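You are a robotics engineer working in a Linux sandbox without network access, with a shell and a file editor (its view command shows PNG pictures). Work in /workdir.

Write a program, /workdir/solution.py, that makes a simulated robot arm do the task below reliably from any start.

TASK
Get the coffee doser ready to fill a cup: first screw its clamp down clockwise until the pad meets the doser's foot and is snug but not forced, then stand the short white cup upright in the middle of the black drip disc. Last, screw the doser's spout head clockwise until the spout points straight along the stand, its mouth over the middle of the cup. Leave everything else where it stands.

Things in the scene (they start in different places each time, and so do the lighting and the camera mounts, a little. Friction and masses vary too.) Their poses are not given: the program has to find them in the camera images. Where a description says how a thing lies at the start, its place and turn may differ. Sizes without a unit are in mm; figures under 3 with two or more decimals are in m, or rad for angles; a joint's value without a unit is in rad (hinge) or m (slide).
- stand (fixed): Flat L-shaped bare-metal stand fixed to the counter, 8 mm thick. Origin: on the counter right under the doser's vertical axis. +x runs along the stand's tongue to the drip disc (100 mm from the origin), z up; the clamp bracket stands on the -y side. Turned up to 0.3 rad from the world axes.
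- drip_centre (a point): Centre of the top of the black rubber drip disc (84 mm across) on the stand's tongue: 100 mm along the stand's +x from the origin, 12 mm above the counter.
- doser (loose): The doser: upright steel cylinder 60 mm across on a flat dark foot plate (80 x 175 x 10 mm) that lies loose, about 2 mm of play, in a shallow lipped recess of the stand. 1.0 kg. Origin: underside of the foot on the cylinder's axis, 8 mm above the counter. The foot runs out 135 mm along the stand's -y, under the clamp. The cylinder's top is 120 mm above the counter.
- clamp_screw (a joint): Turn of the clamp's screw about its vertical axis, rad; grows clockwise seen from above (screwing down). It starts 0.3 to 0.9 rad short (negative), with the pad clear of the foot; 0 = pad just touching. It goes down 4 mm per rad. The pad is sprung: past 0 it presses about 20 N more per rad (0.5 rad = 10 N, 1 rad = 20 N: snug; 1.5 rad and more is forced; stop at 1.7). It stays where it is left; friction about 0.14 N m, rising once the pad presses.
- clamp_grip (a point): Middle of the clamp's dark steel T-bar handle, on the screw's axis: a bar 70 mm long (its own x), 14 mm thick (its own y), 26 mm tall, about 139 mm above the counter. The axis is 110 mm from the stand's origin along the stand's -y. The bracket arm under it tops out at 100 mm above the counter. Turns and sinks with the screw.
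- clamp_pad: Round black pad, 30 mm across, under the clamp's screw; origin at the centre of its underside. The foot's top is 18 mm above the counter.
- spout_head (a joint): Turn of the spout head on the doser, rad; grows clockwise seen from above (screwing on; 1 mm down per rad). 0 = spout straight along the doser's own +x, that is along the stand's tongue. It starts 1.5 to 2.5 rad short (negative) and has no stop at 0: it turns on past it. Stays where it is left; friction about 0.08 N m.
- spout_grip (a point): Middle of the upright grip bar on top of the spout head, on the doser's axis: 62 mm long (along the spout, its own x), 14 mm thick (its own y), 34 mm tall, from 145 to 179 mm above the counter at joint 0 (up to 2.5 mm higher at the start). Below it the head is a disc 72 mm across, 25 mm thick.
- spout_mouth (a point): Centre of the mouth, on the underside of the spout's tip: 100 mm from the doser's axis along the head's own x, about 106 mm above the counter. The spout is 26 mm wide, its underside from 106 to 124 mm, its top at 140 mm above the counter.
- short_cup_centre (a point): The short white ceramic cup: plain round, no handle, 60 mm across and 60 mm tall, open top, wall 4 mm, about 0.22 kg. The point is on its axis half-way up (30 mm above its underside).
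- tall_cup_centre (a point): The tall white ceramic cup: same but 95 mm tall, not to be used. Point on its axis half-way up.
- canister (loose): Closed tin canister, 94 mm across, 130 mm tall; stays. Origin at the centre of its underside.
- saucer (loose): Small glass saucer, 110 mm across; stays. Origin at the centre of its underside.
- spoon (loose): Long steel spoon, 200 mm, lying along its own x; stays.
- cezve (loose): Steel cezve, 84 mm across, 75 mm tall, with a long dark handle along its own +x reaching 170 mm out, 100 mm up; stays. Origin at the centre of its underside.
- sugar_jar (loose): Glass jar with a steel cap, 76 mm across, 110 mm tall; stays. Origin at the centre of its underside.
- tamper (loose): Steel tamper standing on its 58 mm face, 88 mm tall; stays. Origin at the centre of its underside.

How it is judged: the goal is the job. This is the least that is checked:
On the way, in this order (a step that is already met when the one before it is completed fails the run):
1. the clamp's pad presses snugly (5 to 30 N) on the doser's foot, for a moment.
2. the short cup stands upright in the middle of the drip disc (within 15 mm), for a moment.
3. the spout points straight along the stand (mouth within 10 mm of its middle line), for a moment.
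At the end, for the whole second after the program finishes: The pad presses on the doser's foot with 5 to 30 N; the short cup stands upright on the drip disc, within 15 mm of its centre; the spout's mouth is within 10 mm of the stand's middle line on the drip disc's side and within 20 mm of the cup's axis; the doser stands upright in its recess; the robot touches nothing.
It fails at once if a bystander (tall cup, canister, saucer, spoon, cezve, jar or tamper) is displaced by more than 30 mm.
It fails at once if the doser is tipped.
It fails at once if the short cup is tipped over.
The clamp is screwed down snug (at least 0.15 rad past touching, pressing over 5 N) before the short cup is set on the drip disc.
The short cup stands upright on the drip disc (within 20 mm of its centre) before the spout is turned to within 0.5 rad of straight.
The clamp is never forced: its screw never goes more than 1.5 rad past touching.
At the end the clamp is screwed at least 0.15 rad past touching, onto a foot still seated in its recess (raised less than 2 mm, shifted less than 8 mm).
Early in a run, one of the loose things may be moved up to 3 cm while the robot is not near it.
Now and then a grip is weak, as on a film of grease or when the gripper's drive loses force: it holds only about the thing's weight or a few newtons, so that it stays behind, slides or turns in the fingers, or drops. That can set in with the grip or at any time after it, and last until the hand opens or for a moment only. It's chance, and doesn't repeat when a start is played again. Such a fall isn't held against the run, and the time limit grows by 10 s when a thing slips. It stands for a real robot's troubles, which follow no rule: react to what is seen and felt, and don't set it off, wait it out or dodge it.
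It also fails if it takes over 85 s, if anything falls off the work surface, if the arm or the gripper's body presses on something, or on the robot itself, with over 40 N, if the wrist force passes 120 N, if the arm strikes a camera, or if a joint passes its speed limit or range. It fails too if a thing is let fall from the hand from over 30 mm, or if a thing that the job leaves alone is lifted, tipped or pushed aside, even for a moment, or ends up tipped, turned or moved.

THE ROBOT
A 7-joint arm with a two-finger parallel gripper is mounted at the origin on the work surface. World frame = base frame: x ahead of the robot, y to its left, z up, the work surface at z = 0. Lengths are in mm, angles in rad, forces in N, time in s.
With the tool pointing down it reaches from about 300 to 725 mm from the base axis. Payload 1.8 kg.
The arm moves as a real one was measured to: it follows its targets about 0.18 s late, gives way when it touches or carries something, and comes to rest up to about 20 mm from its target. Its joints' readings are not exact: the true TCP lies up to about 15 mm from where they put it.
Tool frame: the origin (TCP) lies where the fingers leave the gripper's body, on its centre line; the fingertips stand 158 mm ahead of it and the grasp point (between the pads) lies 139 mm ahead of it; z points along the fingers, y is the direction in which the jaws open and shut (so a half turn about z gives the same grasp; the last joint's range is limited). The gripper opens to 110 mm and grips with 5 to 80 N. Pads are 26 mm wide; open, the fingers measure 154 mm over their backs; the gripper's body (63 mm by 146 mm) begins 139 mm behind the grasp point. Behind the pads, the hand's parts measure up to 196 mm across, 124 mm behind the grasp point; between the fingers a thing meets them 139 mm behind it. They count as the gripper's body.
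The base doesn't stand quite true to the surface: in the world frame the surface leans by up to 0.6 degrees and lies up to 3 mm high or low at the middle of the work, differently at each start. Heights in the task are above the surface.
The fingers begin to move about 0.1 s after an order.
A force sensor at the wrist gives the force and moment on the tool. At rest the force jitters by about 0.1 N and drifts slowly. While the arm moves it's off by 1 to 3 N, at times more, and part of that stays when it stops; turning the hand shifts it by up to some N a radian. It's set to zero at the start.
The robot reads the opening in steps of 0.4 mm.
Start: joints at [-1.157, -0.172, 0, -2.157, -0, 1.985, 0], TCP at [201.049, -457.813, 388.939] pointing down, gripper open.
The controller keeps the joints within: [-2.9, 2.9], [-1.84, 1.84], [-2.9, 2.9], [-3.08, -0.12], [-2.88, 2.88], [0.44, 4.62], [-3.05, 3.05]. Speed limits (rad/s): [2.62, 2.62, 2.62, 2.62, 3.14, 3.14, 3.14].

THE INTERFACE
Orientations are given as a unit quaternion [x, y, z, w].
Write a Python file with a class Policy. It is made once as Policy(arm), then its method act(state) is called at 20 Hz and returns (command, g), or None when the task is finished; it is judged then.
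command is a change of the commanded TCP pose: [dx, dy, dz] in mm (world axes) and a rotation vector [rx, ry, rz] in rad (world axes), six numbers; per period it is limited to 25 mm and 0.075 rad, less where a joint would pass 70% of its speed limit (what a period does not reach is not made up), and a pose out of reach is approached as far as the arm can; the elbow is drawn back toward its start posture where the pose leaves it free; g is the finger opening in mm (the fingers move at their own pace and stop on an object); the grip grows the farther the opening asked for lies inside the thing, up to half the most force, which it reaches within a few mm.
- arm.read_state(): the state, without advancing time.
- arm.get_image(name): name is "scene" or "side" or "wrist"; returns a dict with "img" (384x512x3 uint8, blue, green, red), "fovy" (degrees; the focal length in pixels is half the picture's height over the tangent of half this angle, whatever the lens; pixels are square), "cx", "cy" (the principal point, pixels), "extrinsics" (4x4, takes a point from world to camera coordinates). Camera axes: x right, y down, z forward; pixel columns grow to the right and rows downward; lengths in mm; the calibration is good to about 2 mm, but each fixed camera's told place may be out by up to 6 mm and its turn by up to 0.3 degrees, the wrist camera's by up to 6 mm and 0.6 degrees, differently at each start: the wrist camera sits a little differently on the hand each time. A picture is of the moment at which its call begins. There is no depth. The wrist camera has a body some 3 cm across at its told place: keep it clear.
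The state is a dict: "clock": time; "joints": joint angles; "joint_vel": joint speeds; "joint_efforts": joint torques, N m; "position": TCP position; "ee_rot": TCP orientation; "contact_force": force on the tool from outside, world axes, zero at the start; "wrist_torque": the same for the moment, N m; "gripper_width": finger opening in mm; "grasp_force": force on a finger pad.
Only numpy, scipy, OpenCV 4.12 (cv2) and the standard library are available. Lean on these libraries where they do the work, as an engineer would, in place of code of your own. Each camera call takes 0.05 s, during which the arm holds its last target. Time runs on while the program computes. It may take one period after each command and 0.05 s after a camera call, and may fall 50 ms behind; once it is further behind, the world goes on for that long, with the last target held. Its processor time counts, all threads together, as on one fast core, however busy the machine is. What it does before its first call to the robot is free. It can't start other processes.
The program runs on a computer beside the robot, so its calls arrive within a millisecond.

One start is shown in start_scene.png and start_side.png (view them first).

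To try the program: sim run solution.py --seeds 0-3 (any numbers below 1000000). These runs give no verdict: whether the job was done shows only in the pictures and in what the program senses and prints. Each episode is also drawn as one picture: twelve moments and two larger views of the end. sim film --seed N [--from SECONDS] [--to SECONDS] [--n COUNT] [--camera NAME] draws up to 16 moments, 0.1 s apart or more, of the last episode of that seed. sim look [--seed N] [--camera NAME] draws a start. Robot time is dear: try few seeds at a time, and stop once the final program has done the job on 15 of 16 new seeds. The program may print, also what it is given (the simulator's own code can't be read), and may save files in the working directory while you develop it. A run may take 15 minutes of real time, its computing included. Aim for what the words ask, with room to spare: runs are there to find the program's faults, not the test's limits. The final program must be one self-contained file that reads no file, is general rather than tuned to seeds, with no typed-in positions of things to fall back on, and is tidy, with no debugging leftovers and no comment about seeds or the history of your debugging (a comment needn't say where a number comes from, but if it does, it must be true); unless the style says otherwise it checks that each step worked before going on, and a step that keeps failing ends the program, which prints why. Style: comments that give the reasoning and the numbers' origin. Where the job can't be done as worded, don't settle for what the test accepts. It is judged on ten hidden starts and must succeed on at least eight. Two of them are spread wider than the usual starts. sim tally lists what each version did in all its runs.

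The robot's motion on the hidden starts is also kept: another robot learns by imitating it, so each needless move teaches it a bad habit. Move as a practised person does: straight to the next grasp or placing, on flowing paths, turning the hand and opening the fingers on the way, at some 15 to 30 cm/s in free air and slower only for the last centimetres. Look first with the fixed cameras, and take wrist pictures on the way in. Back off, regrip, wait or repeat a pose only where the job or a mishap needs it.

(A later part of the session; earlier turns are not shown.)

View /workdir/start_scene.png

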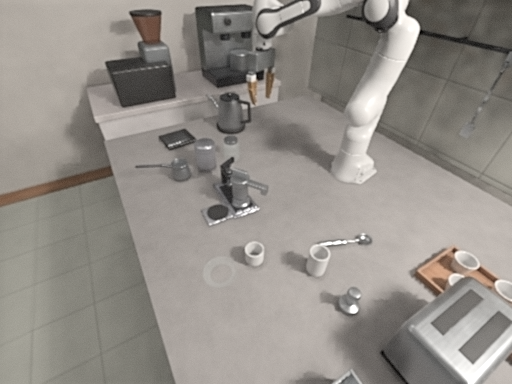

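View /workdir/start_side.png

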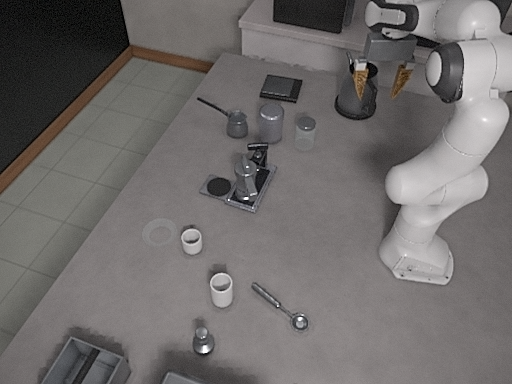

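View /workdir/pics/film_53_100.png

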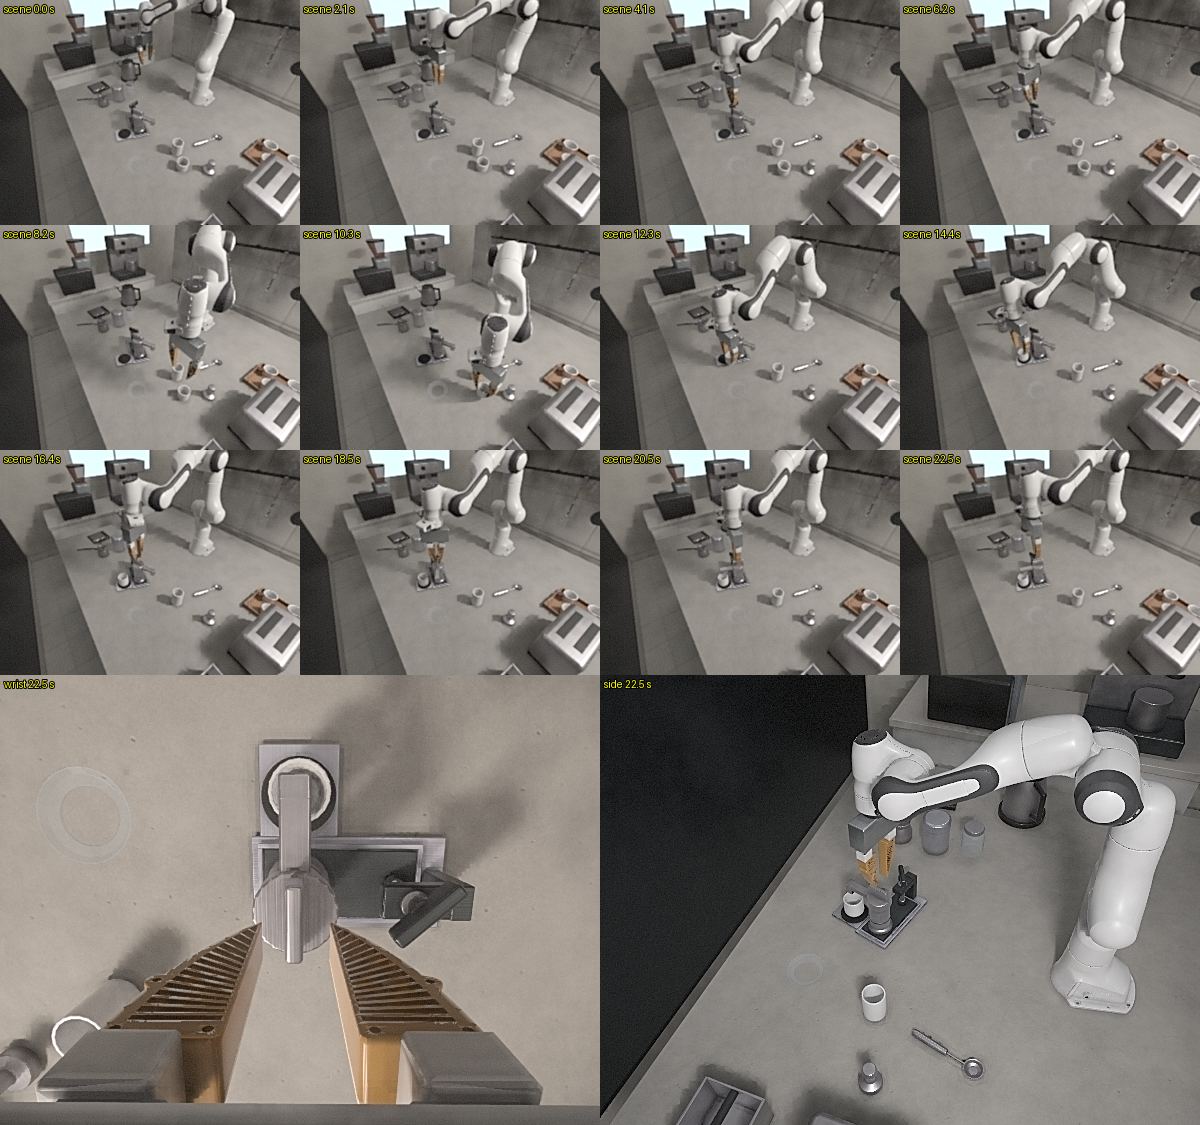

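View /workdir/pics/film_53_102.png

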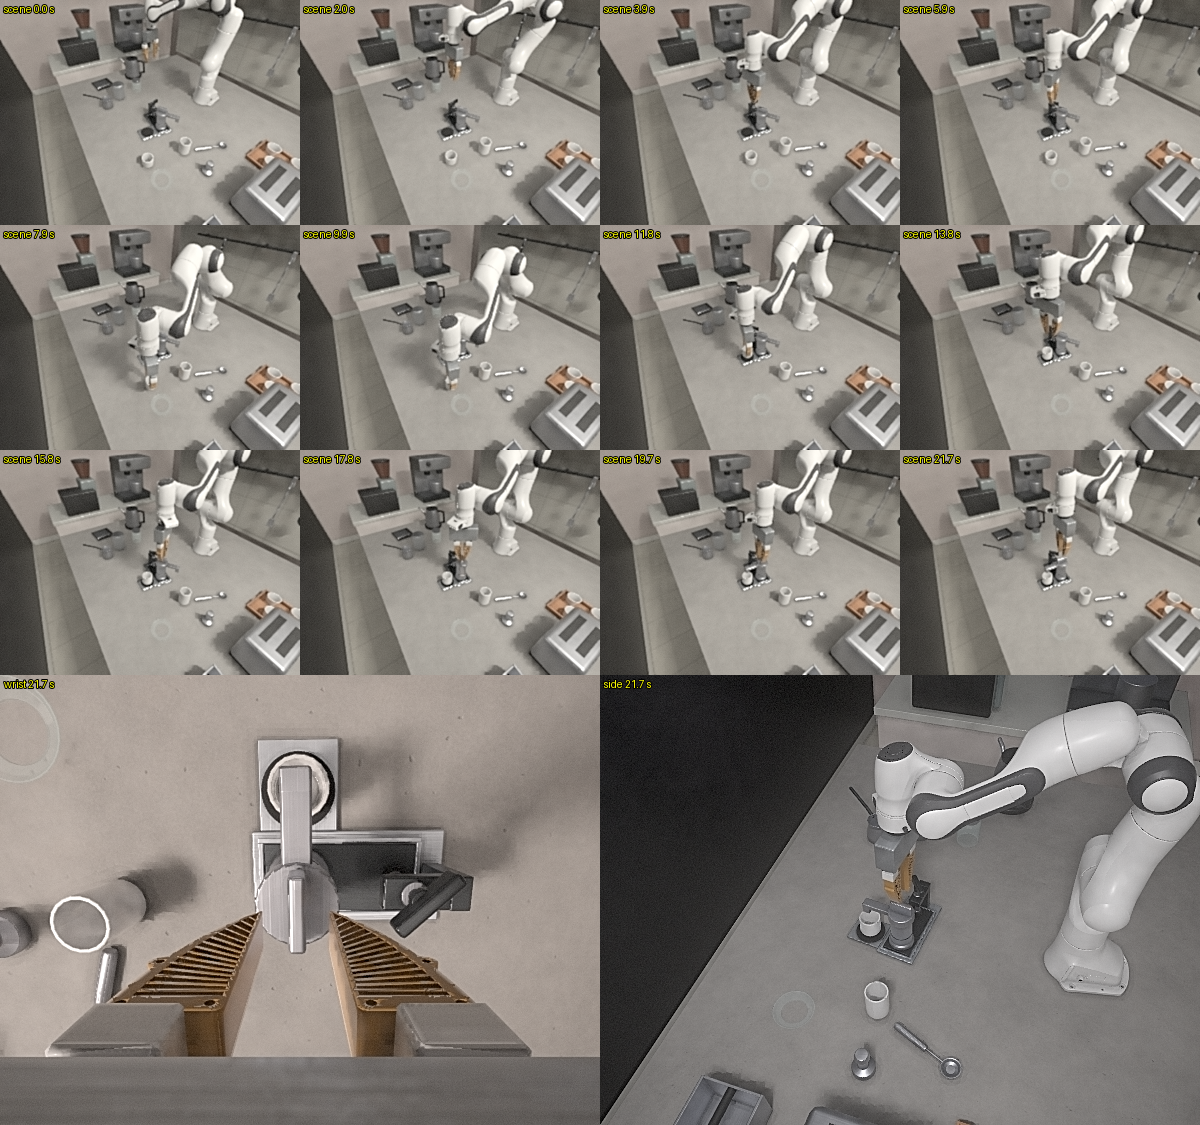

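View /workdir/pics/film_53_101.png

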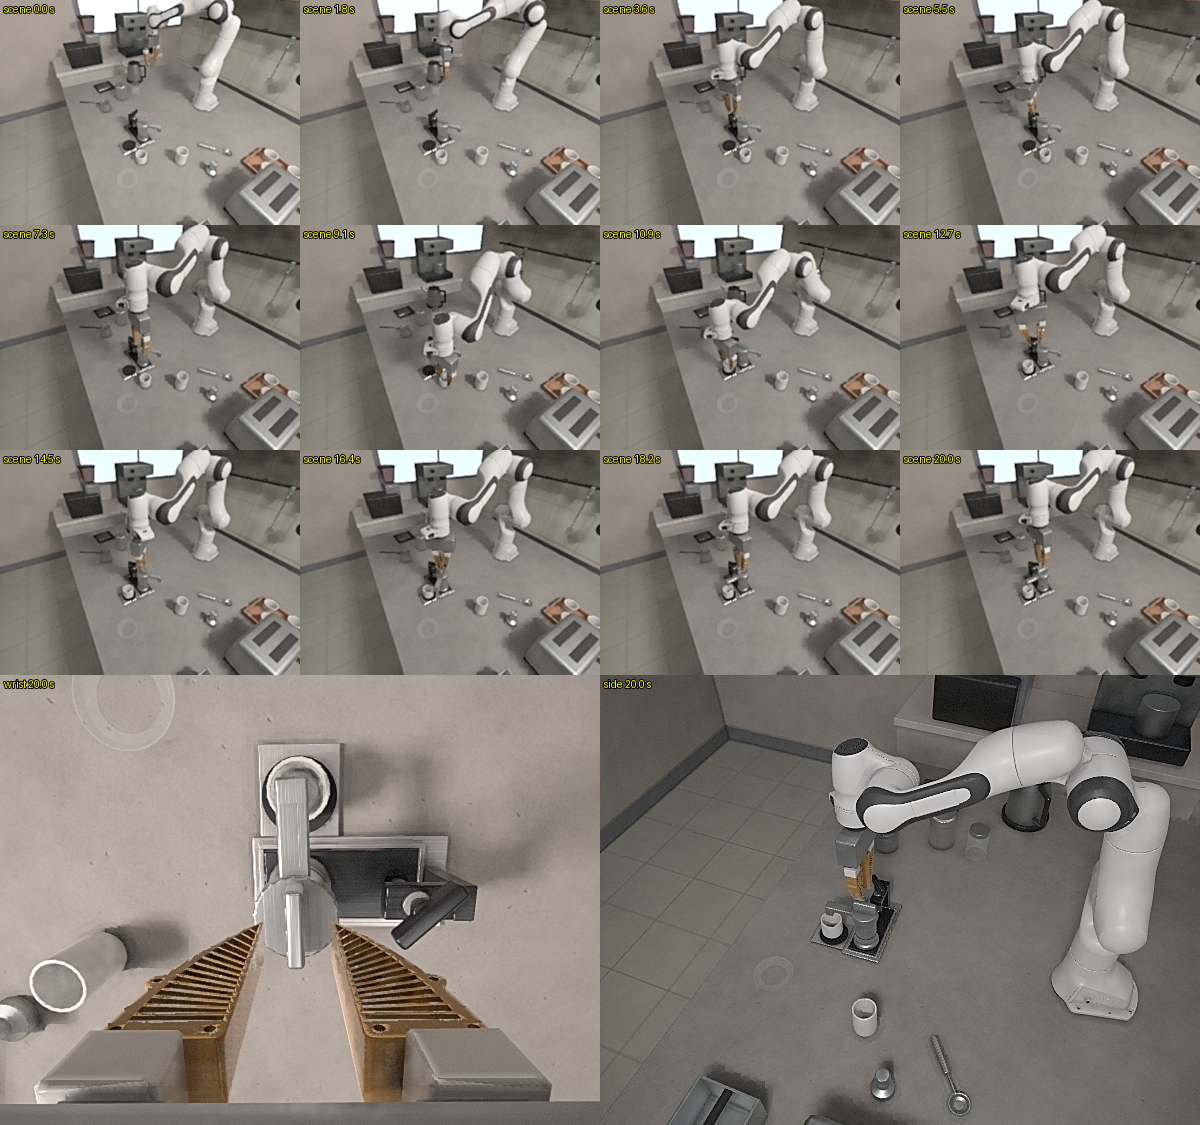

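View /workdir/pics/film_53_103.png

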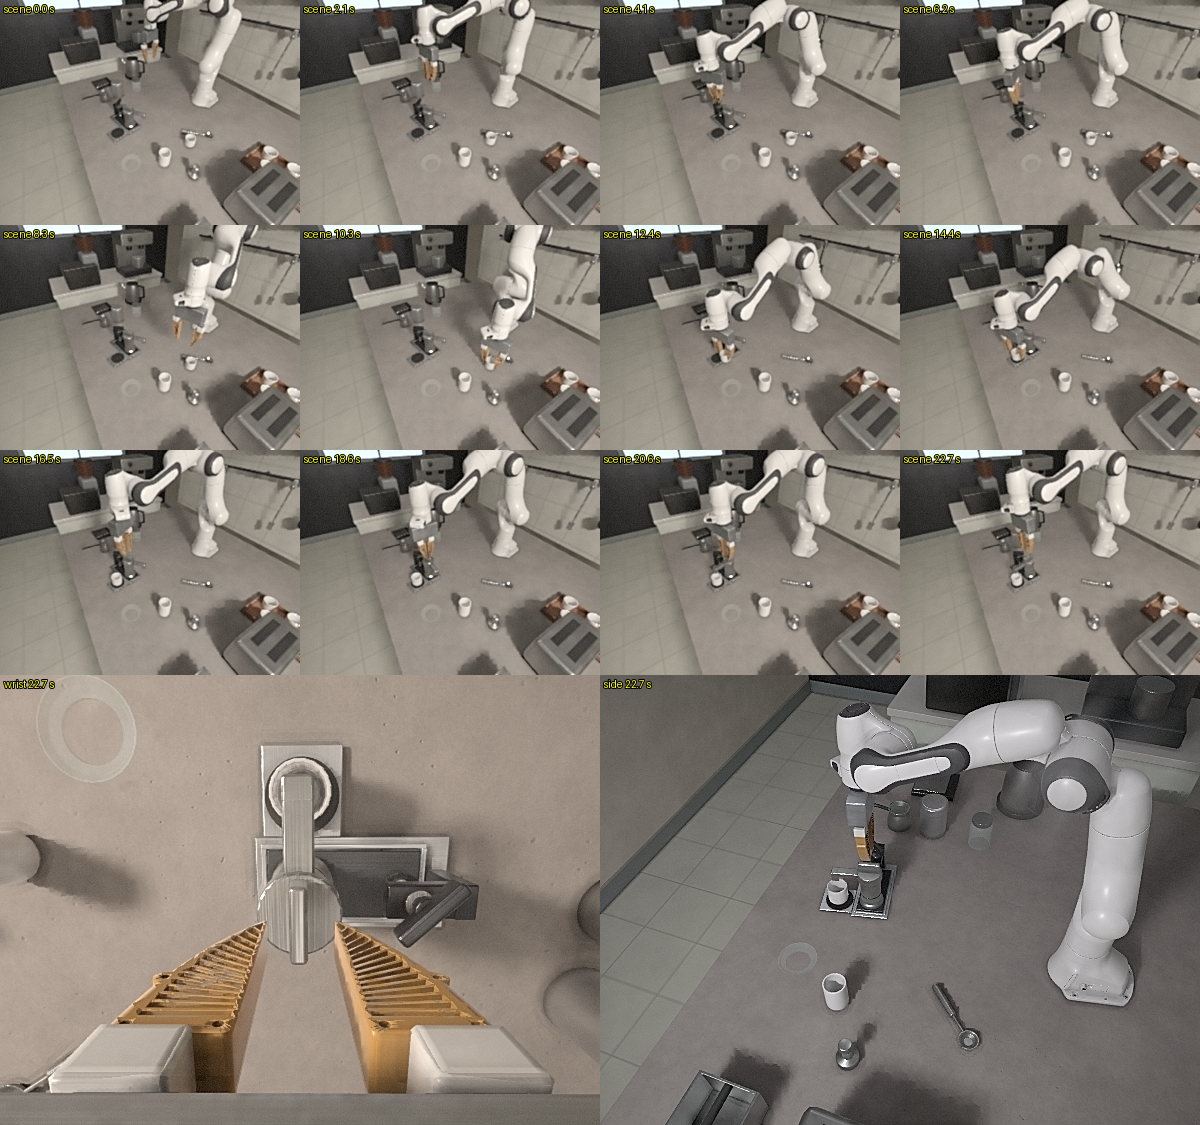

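```bash
cd /workdir && sim film --seed 102 --from 7.8 --to 10.8 --n 16 --camera wrist; sim run solution.py --seeds 104-107
```

```text
picture: /workdir/pics/part_0_102.png
seed 104: ran (19.8 s)
  peaks (forces smoothed over 0.04 s; joint_speed as a share of its limit): {'wrist_N': 8.93, 'joint_speed': 0.44}
  printed:
    Done: clamp snug, cup on the drip disc, spout over the cup.
seed 105: ran (21.1 s)
  peaks (forces smoothed over 0.04 s; joint_speed as a share of its limit): {'wrist_N': 7.05, 'joint_speed': 0.44}
  printed:
    Done: clamp snug, cup on the drip disc, spout over the cup.
seed 106: ran (23.2 s)
  peaks (forces smoothed over 0.04 s; joint_speed as a share of its limit): {'wrist_N': 11.74, 'joint_speed': 0.45}
  printed:
    Done: clamp snug, cup on the drip disc, spout over the cup.
seed 107: ran (22.75 s)
  peaks (forces smoothed over 0.04 s; joint_speed as a share of its limit): {'wrist_N': 8.35, 'joint_speed': 0.47}
  printed:
    Done: clamp snug, cup on the drip disc, spout over the cup.
seed 104 drawn, picture: /workdir/pics/film_57_104.png
seed 105 drawn, picture: /workdir/pics/film_57_105.png
seed 106 drawn, picture: /workdir/pics/film_57_106.png
seed 107 drawn, picture: /workdir/pics/film_57_107.png
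4 run
```

```bash
cd /workdir && cat > ends.py <<'E'
import sys,cv2,glob,numpy as np
rows=[]
for s in sys.argv[1:]:
    f=sorted(glob.glob(f'pics/film_*_{s}.png'),key=lambda f:int(f.split('_')[1]))[-1]
    im=cv2.imread(f)[675:].copy(); cv2.putText(im,s,(10,40),0,0.8,(0,0,255),2); rows.append(im)
cv2.imwrite('pics/ends.png',np.vstack(rows))
E
python3 ends.py 104 105 106 107
```

View /workdir/pics/part_0_102.png

View /workdir/pics/ends.png

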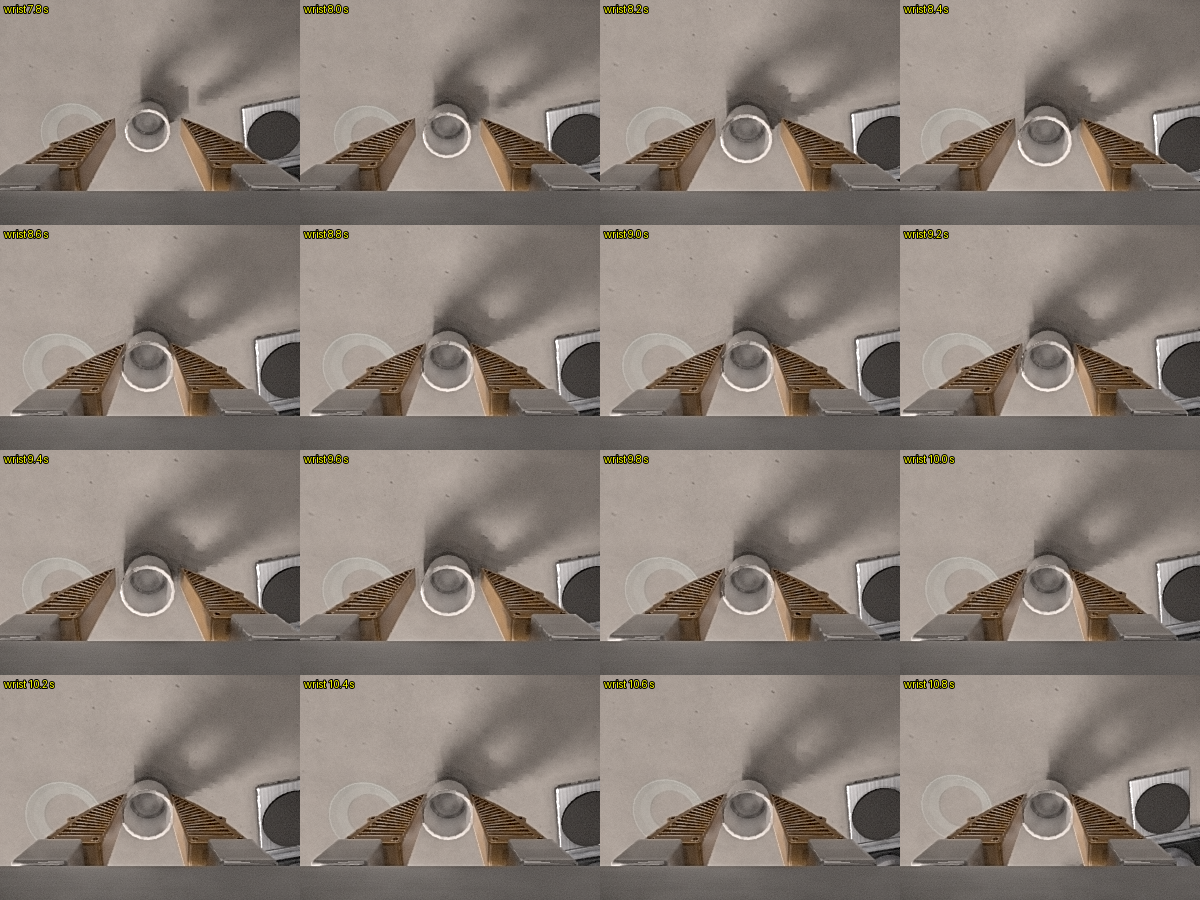

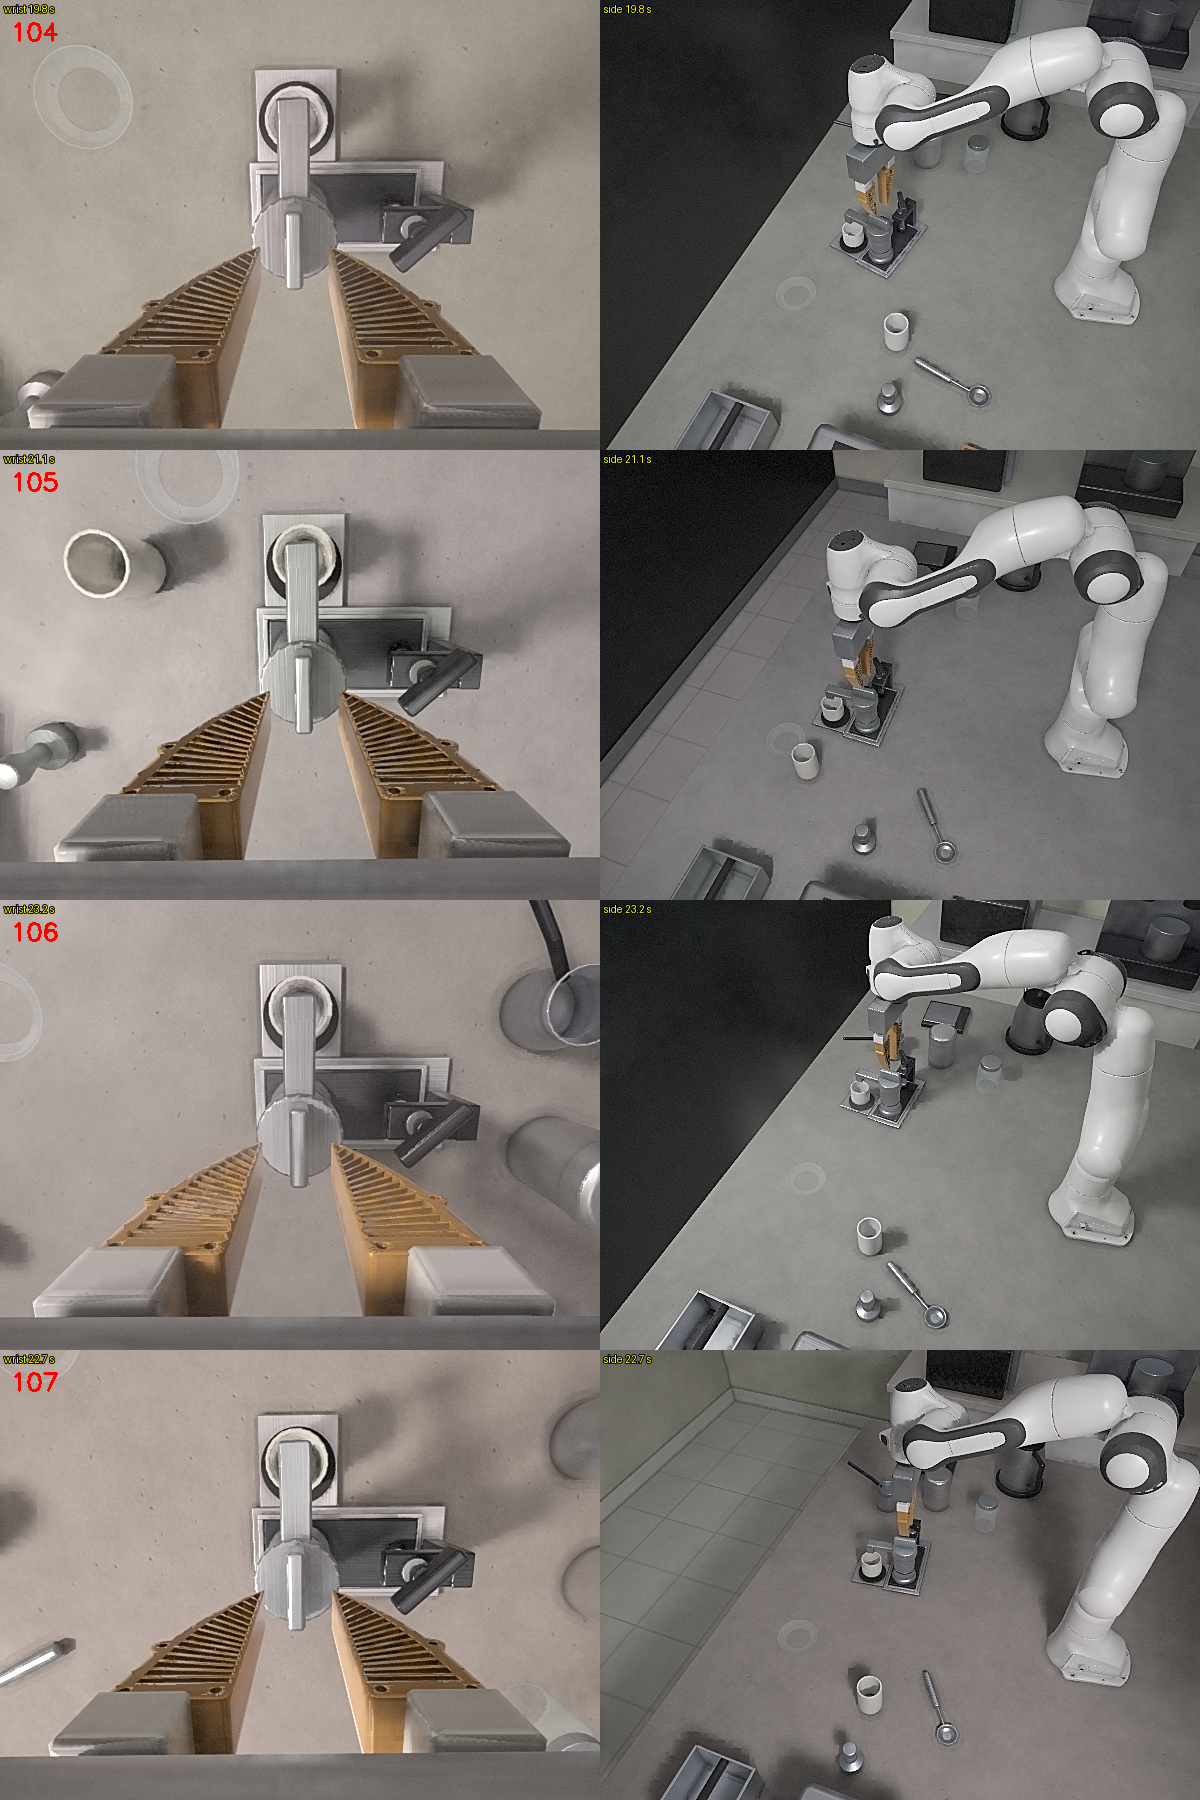

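```bash
cd /workdir && sim run solution.py --seeds 108-111 | grep -v drawn; python3 ends.py 108 109 110 111
```

View /workdir/pics/ends.png

```text
seed 108: ran (21.0 s)
  peaks (forces smoothed over 0.04 s; joint_speed as a share of its limit): {'wrist_N': 11.06, 'joint_speed': 0.46}
  printed:
    Done: clamp snug, cup on the drip disc, spout over the cup.
seed 109: ran (21.8 s)
  peaks (forces smoothed over 0.04 s; joint_speed as a share of its limit): {'wrist_N': 11.47, 'joint_speed': 0.44}
  printed:
    Done: clamp snug, cup on the drip disc, spout over the cup.
seed 110: ran (21.25 s)
  peaks (forces smoothed over 0.04 s; joint_speed as a share of its limit): {'wrist_N': 10.09, 'joint_speed': 0.45}
  printed:
    Done: clamp snug, cup on the drip disc, spout over the cup.
seed 111: ran (22.45 s)
  peaks (forces smoothed over 0.04 s; joint_speed as a share of its limit): {'wrist_N': 11.28, 'joint_speed': 0.46}
  printed:
    Done: clamp snug, cup on the drip disc, spout over the cup.
4 run
```

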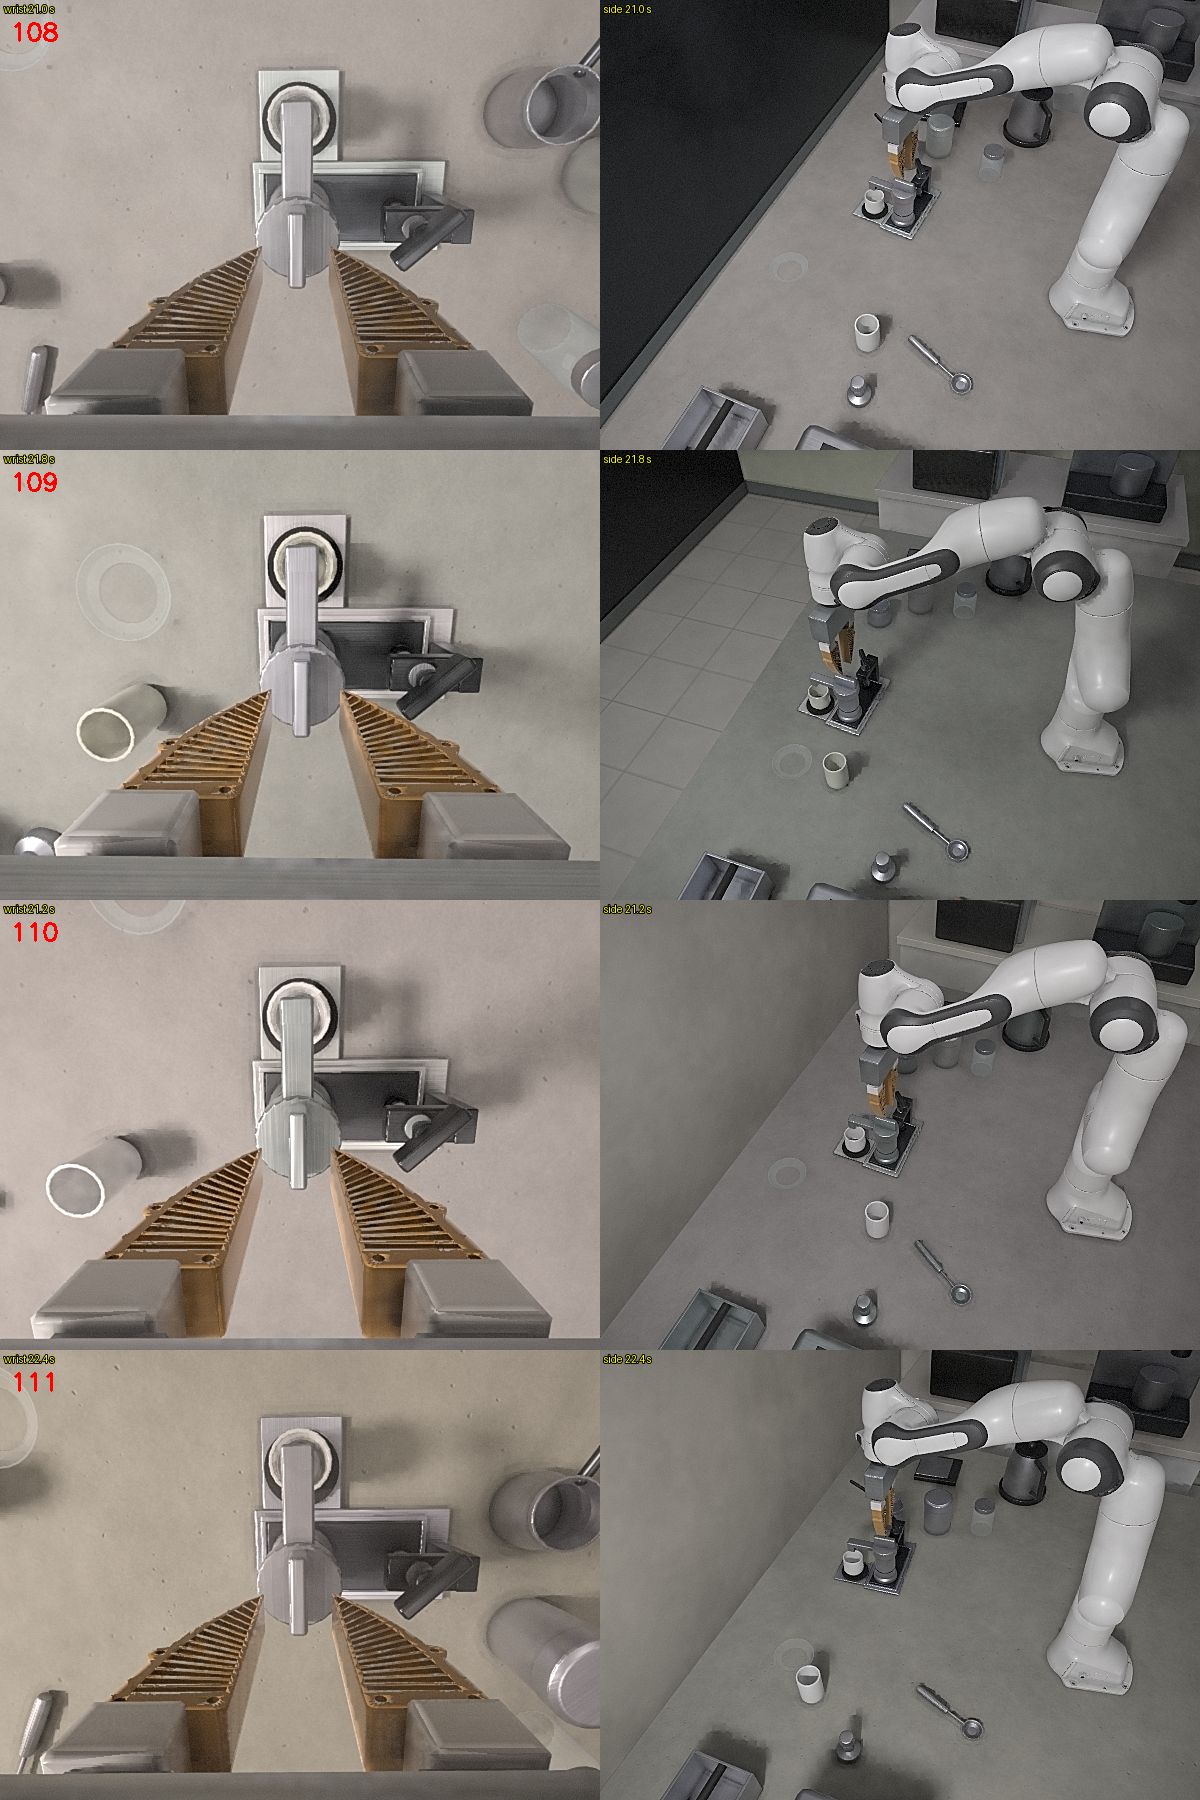

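```bash
cd /workdir && sim run solution.py --seeds 112-115 | grep -v drawn; python3 ends.py 112 113 114 115; sim tally | tail -4; grep -n -i -E 'seed|dbg|open\(|pickle' solution.py; wc -l solution.py
```

View /workdir/pics/ends.png

```text
seed 112: ran (21.16 s, 0.06 s of it while the program computed)
  peaks (forces smoothed over 0.04 s; joint_speed as a share of its limit): {'wrist_N': 12.05, 'joint_speed': 0.44}
  printed:
    Done: clamp snug, cup on the drip disc, spout over the cup.
seed 113: ran (23.55 s)
  peaks (forces smoothed over 0.04 s; joint_speed as a share of its limit): {'wrist_N': 12.98, 'joint_speed': 0.46}
  printed:
    Done: clamp snug, cup on the drip disc, spout over the cup.
seed 114: ran (22.8 s)
  peaks (forces smoothed over 0.04 s; joint_speed as a share of its limit): {'wrist_N': 11.29, 'joint_speed': 0.46}
  printed:
    Done: clamp snug, cup on the drip disc, spout over the cup.
seed 115: ran (21.75 s)
  peaks (forces smoothed over 0.04 s; joint_speed as a share of its limit): {'wrist_N': 8.81, 'joint_speed': 0.45}
  printed:
    Done: clamp snug, cup on the drip disc, spout over the cup.
4 run
version 8, devi.py: 4 runs, on seeds 3,7,13,19; peak wrist force 10 N, highest fall 21 mm, largest shift of a thing to be left alone 0 mm
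version 9, devi.py: 4 runs, on seeds 8,14,16,21; peak wrist force 17 N, highest fall 9 mm, largest shift of a thing to be left alone 0 mm
version 10, dev.py: 4 runs, on seeds 8,12,22-23; peak wrist force 11 N, highest fall 1 mm, largest shift of a thing to be left alone 0 mm
version 11, solution.py as it stands: 16 runs, on seeds 100-115; peak wrist force 13 N, highest fall 1 mm, largest shift of a thing to be left alone 0 mm
1050 solution.py
```

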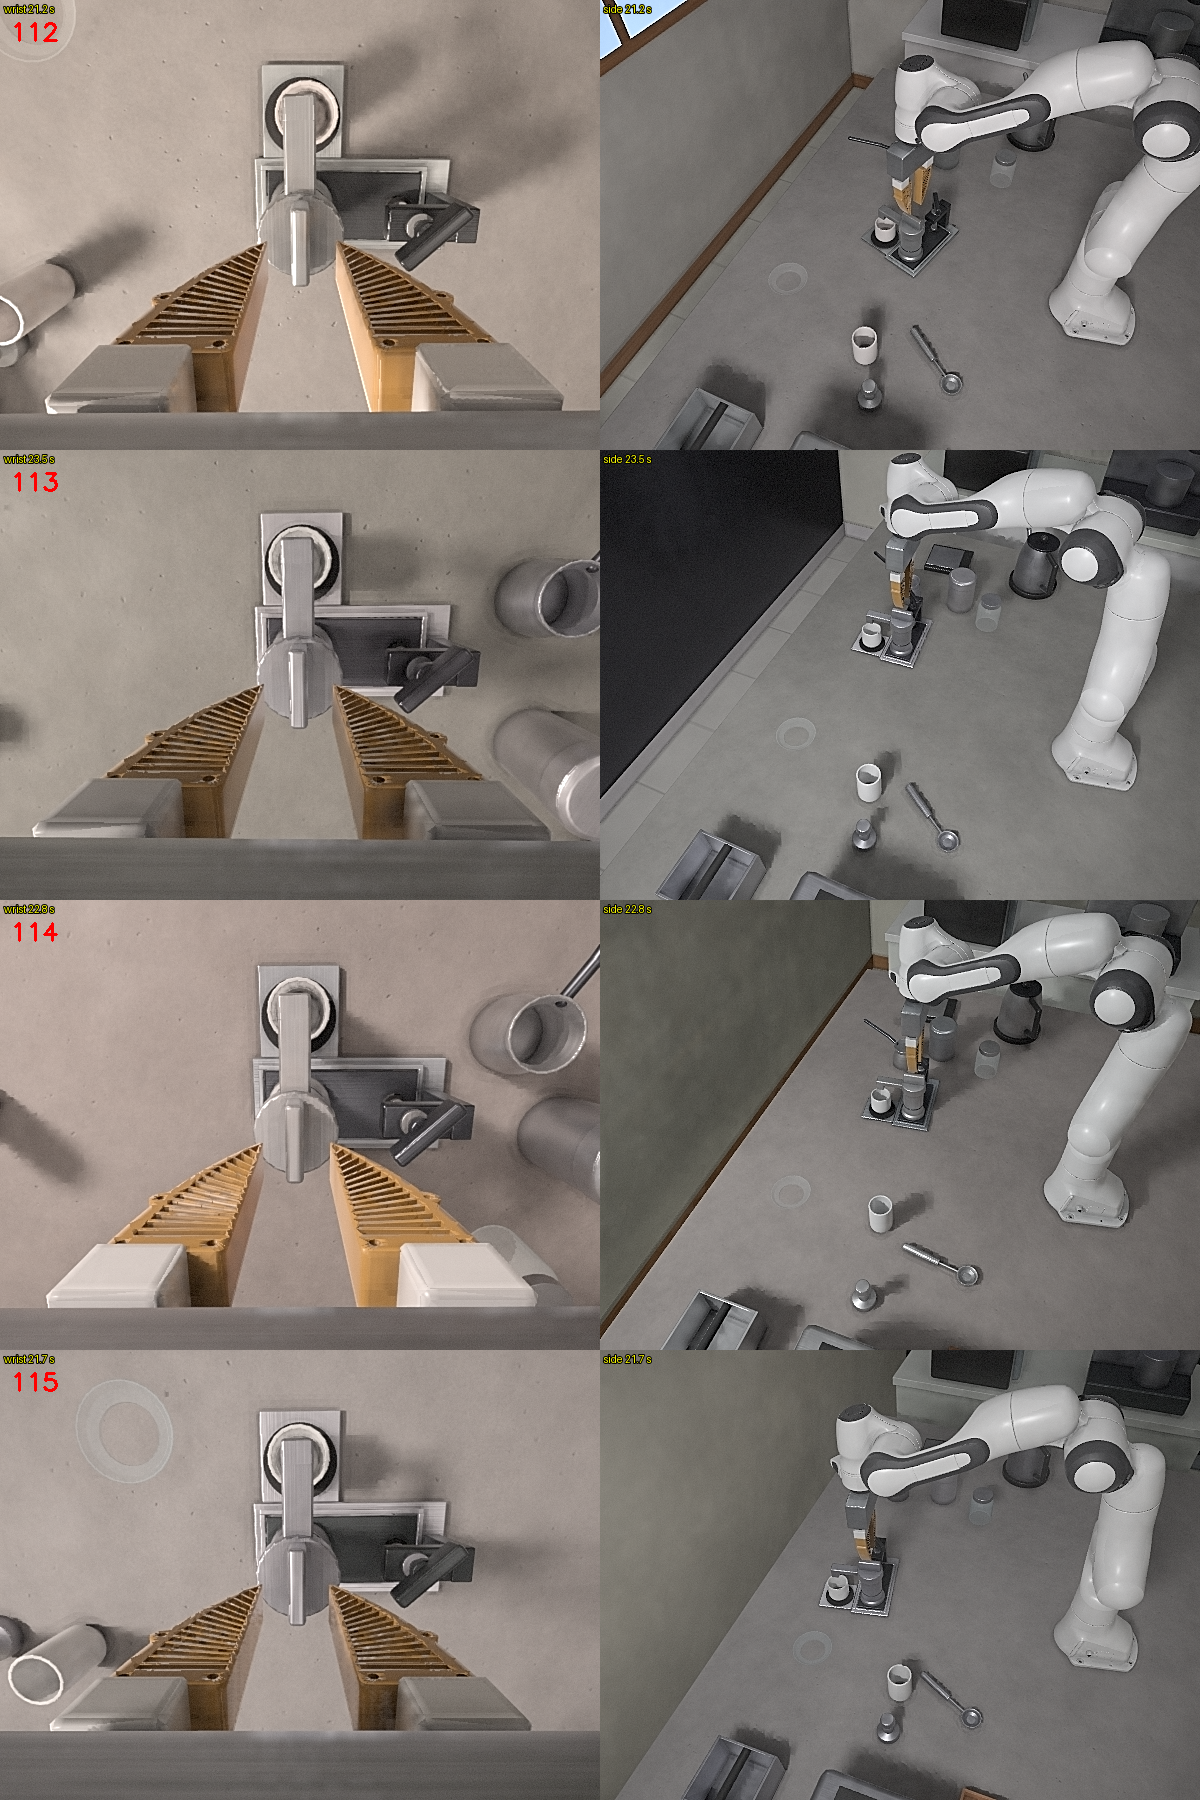

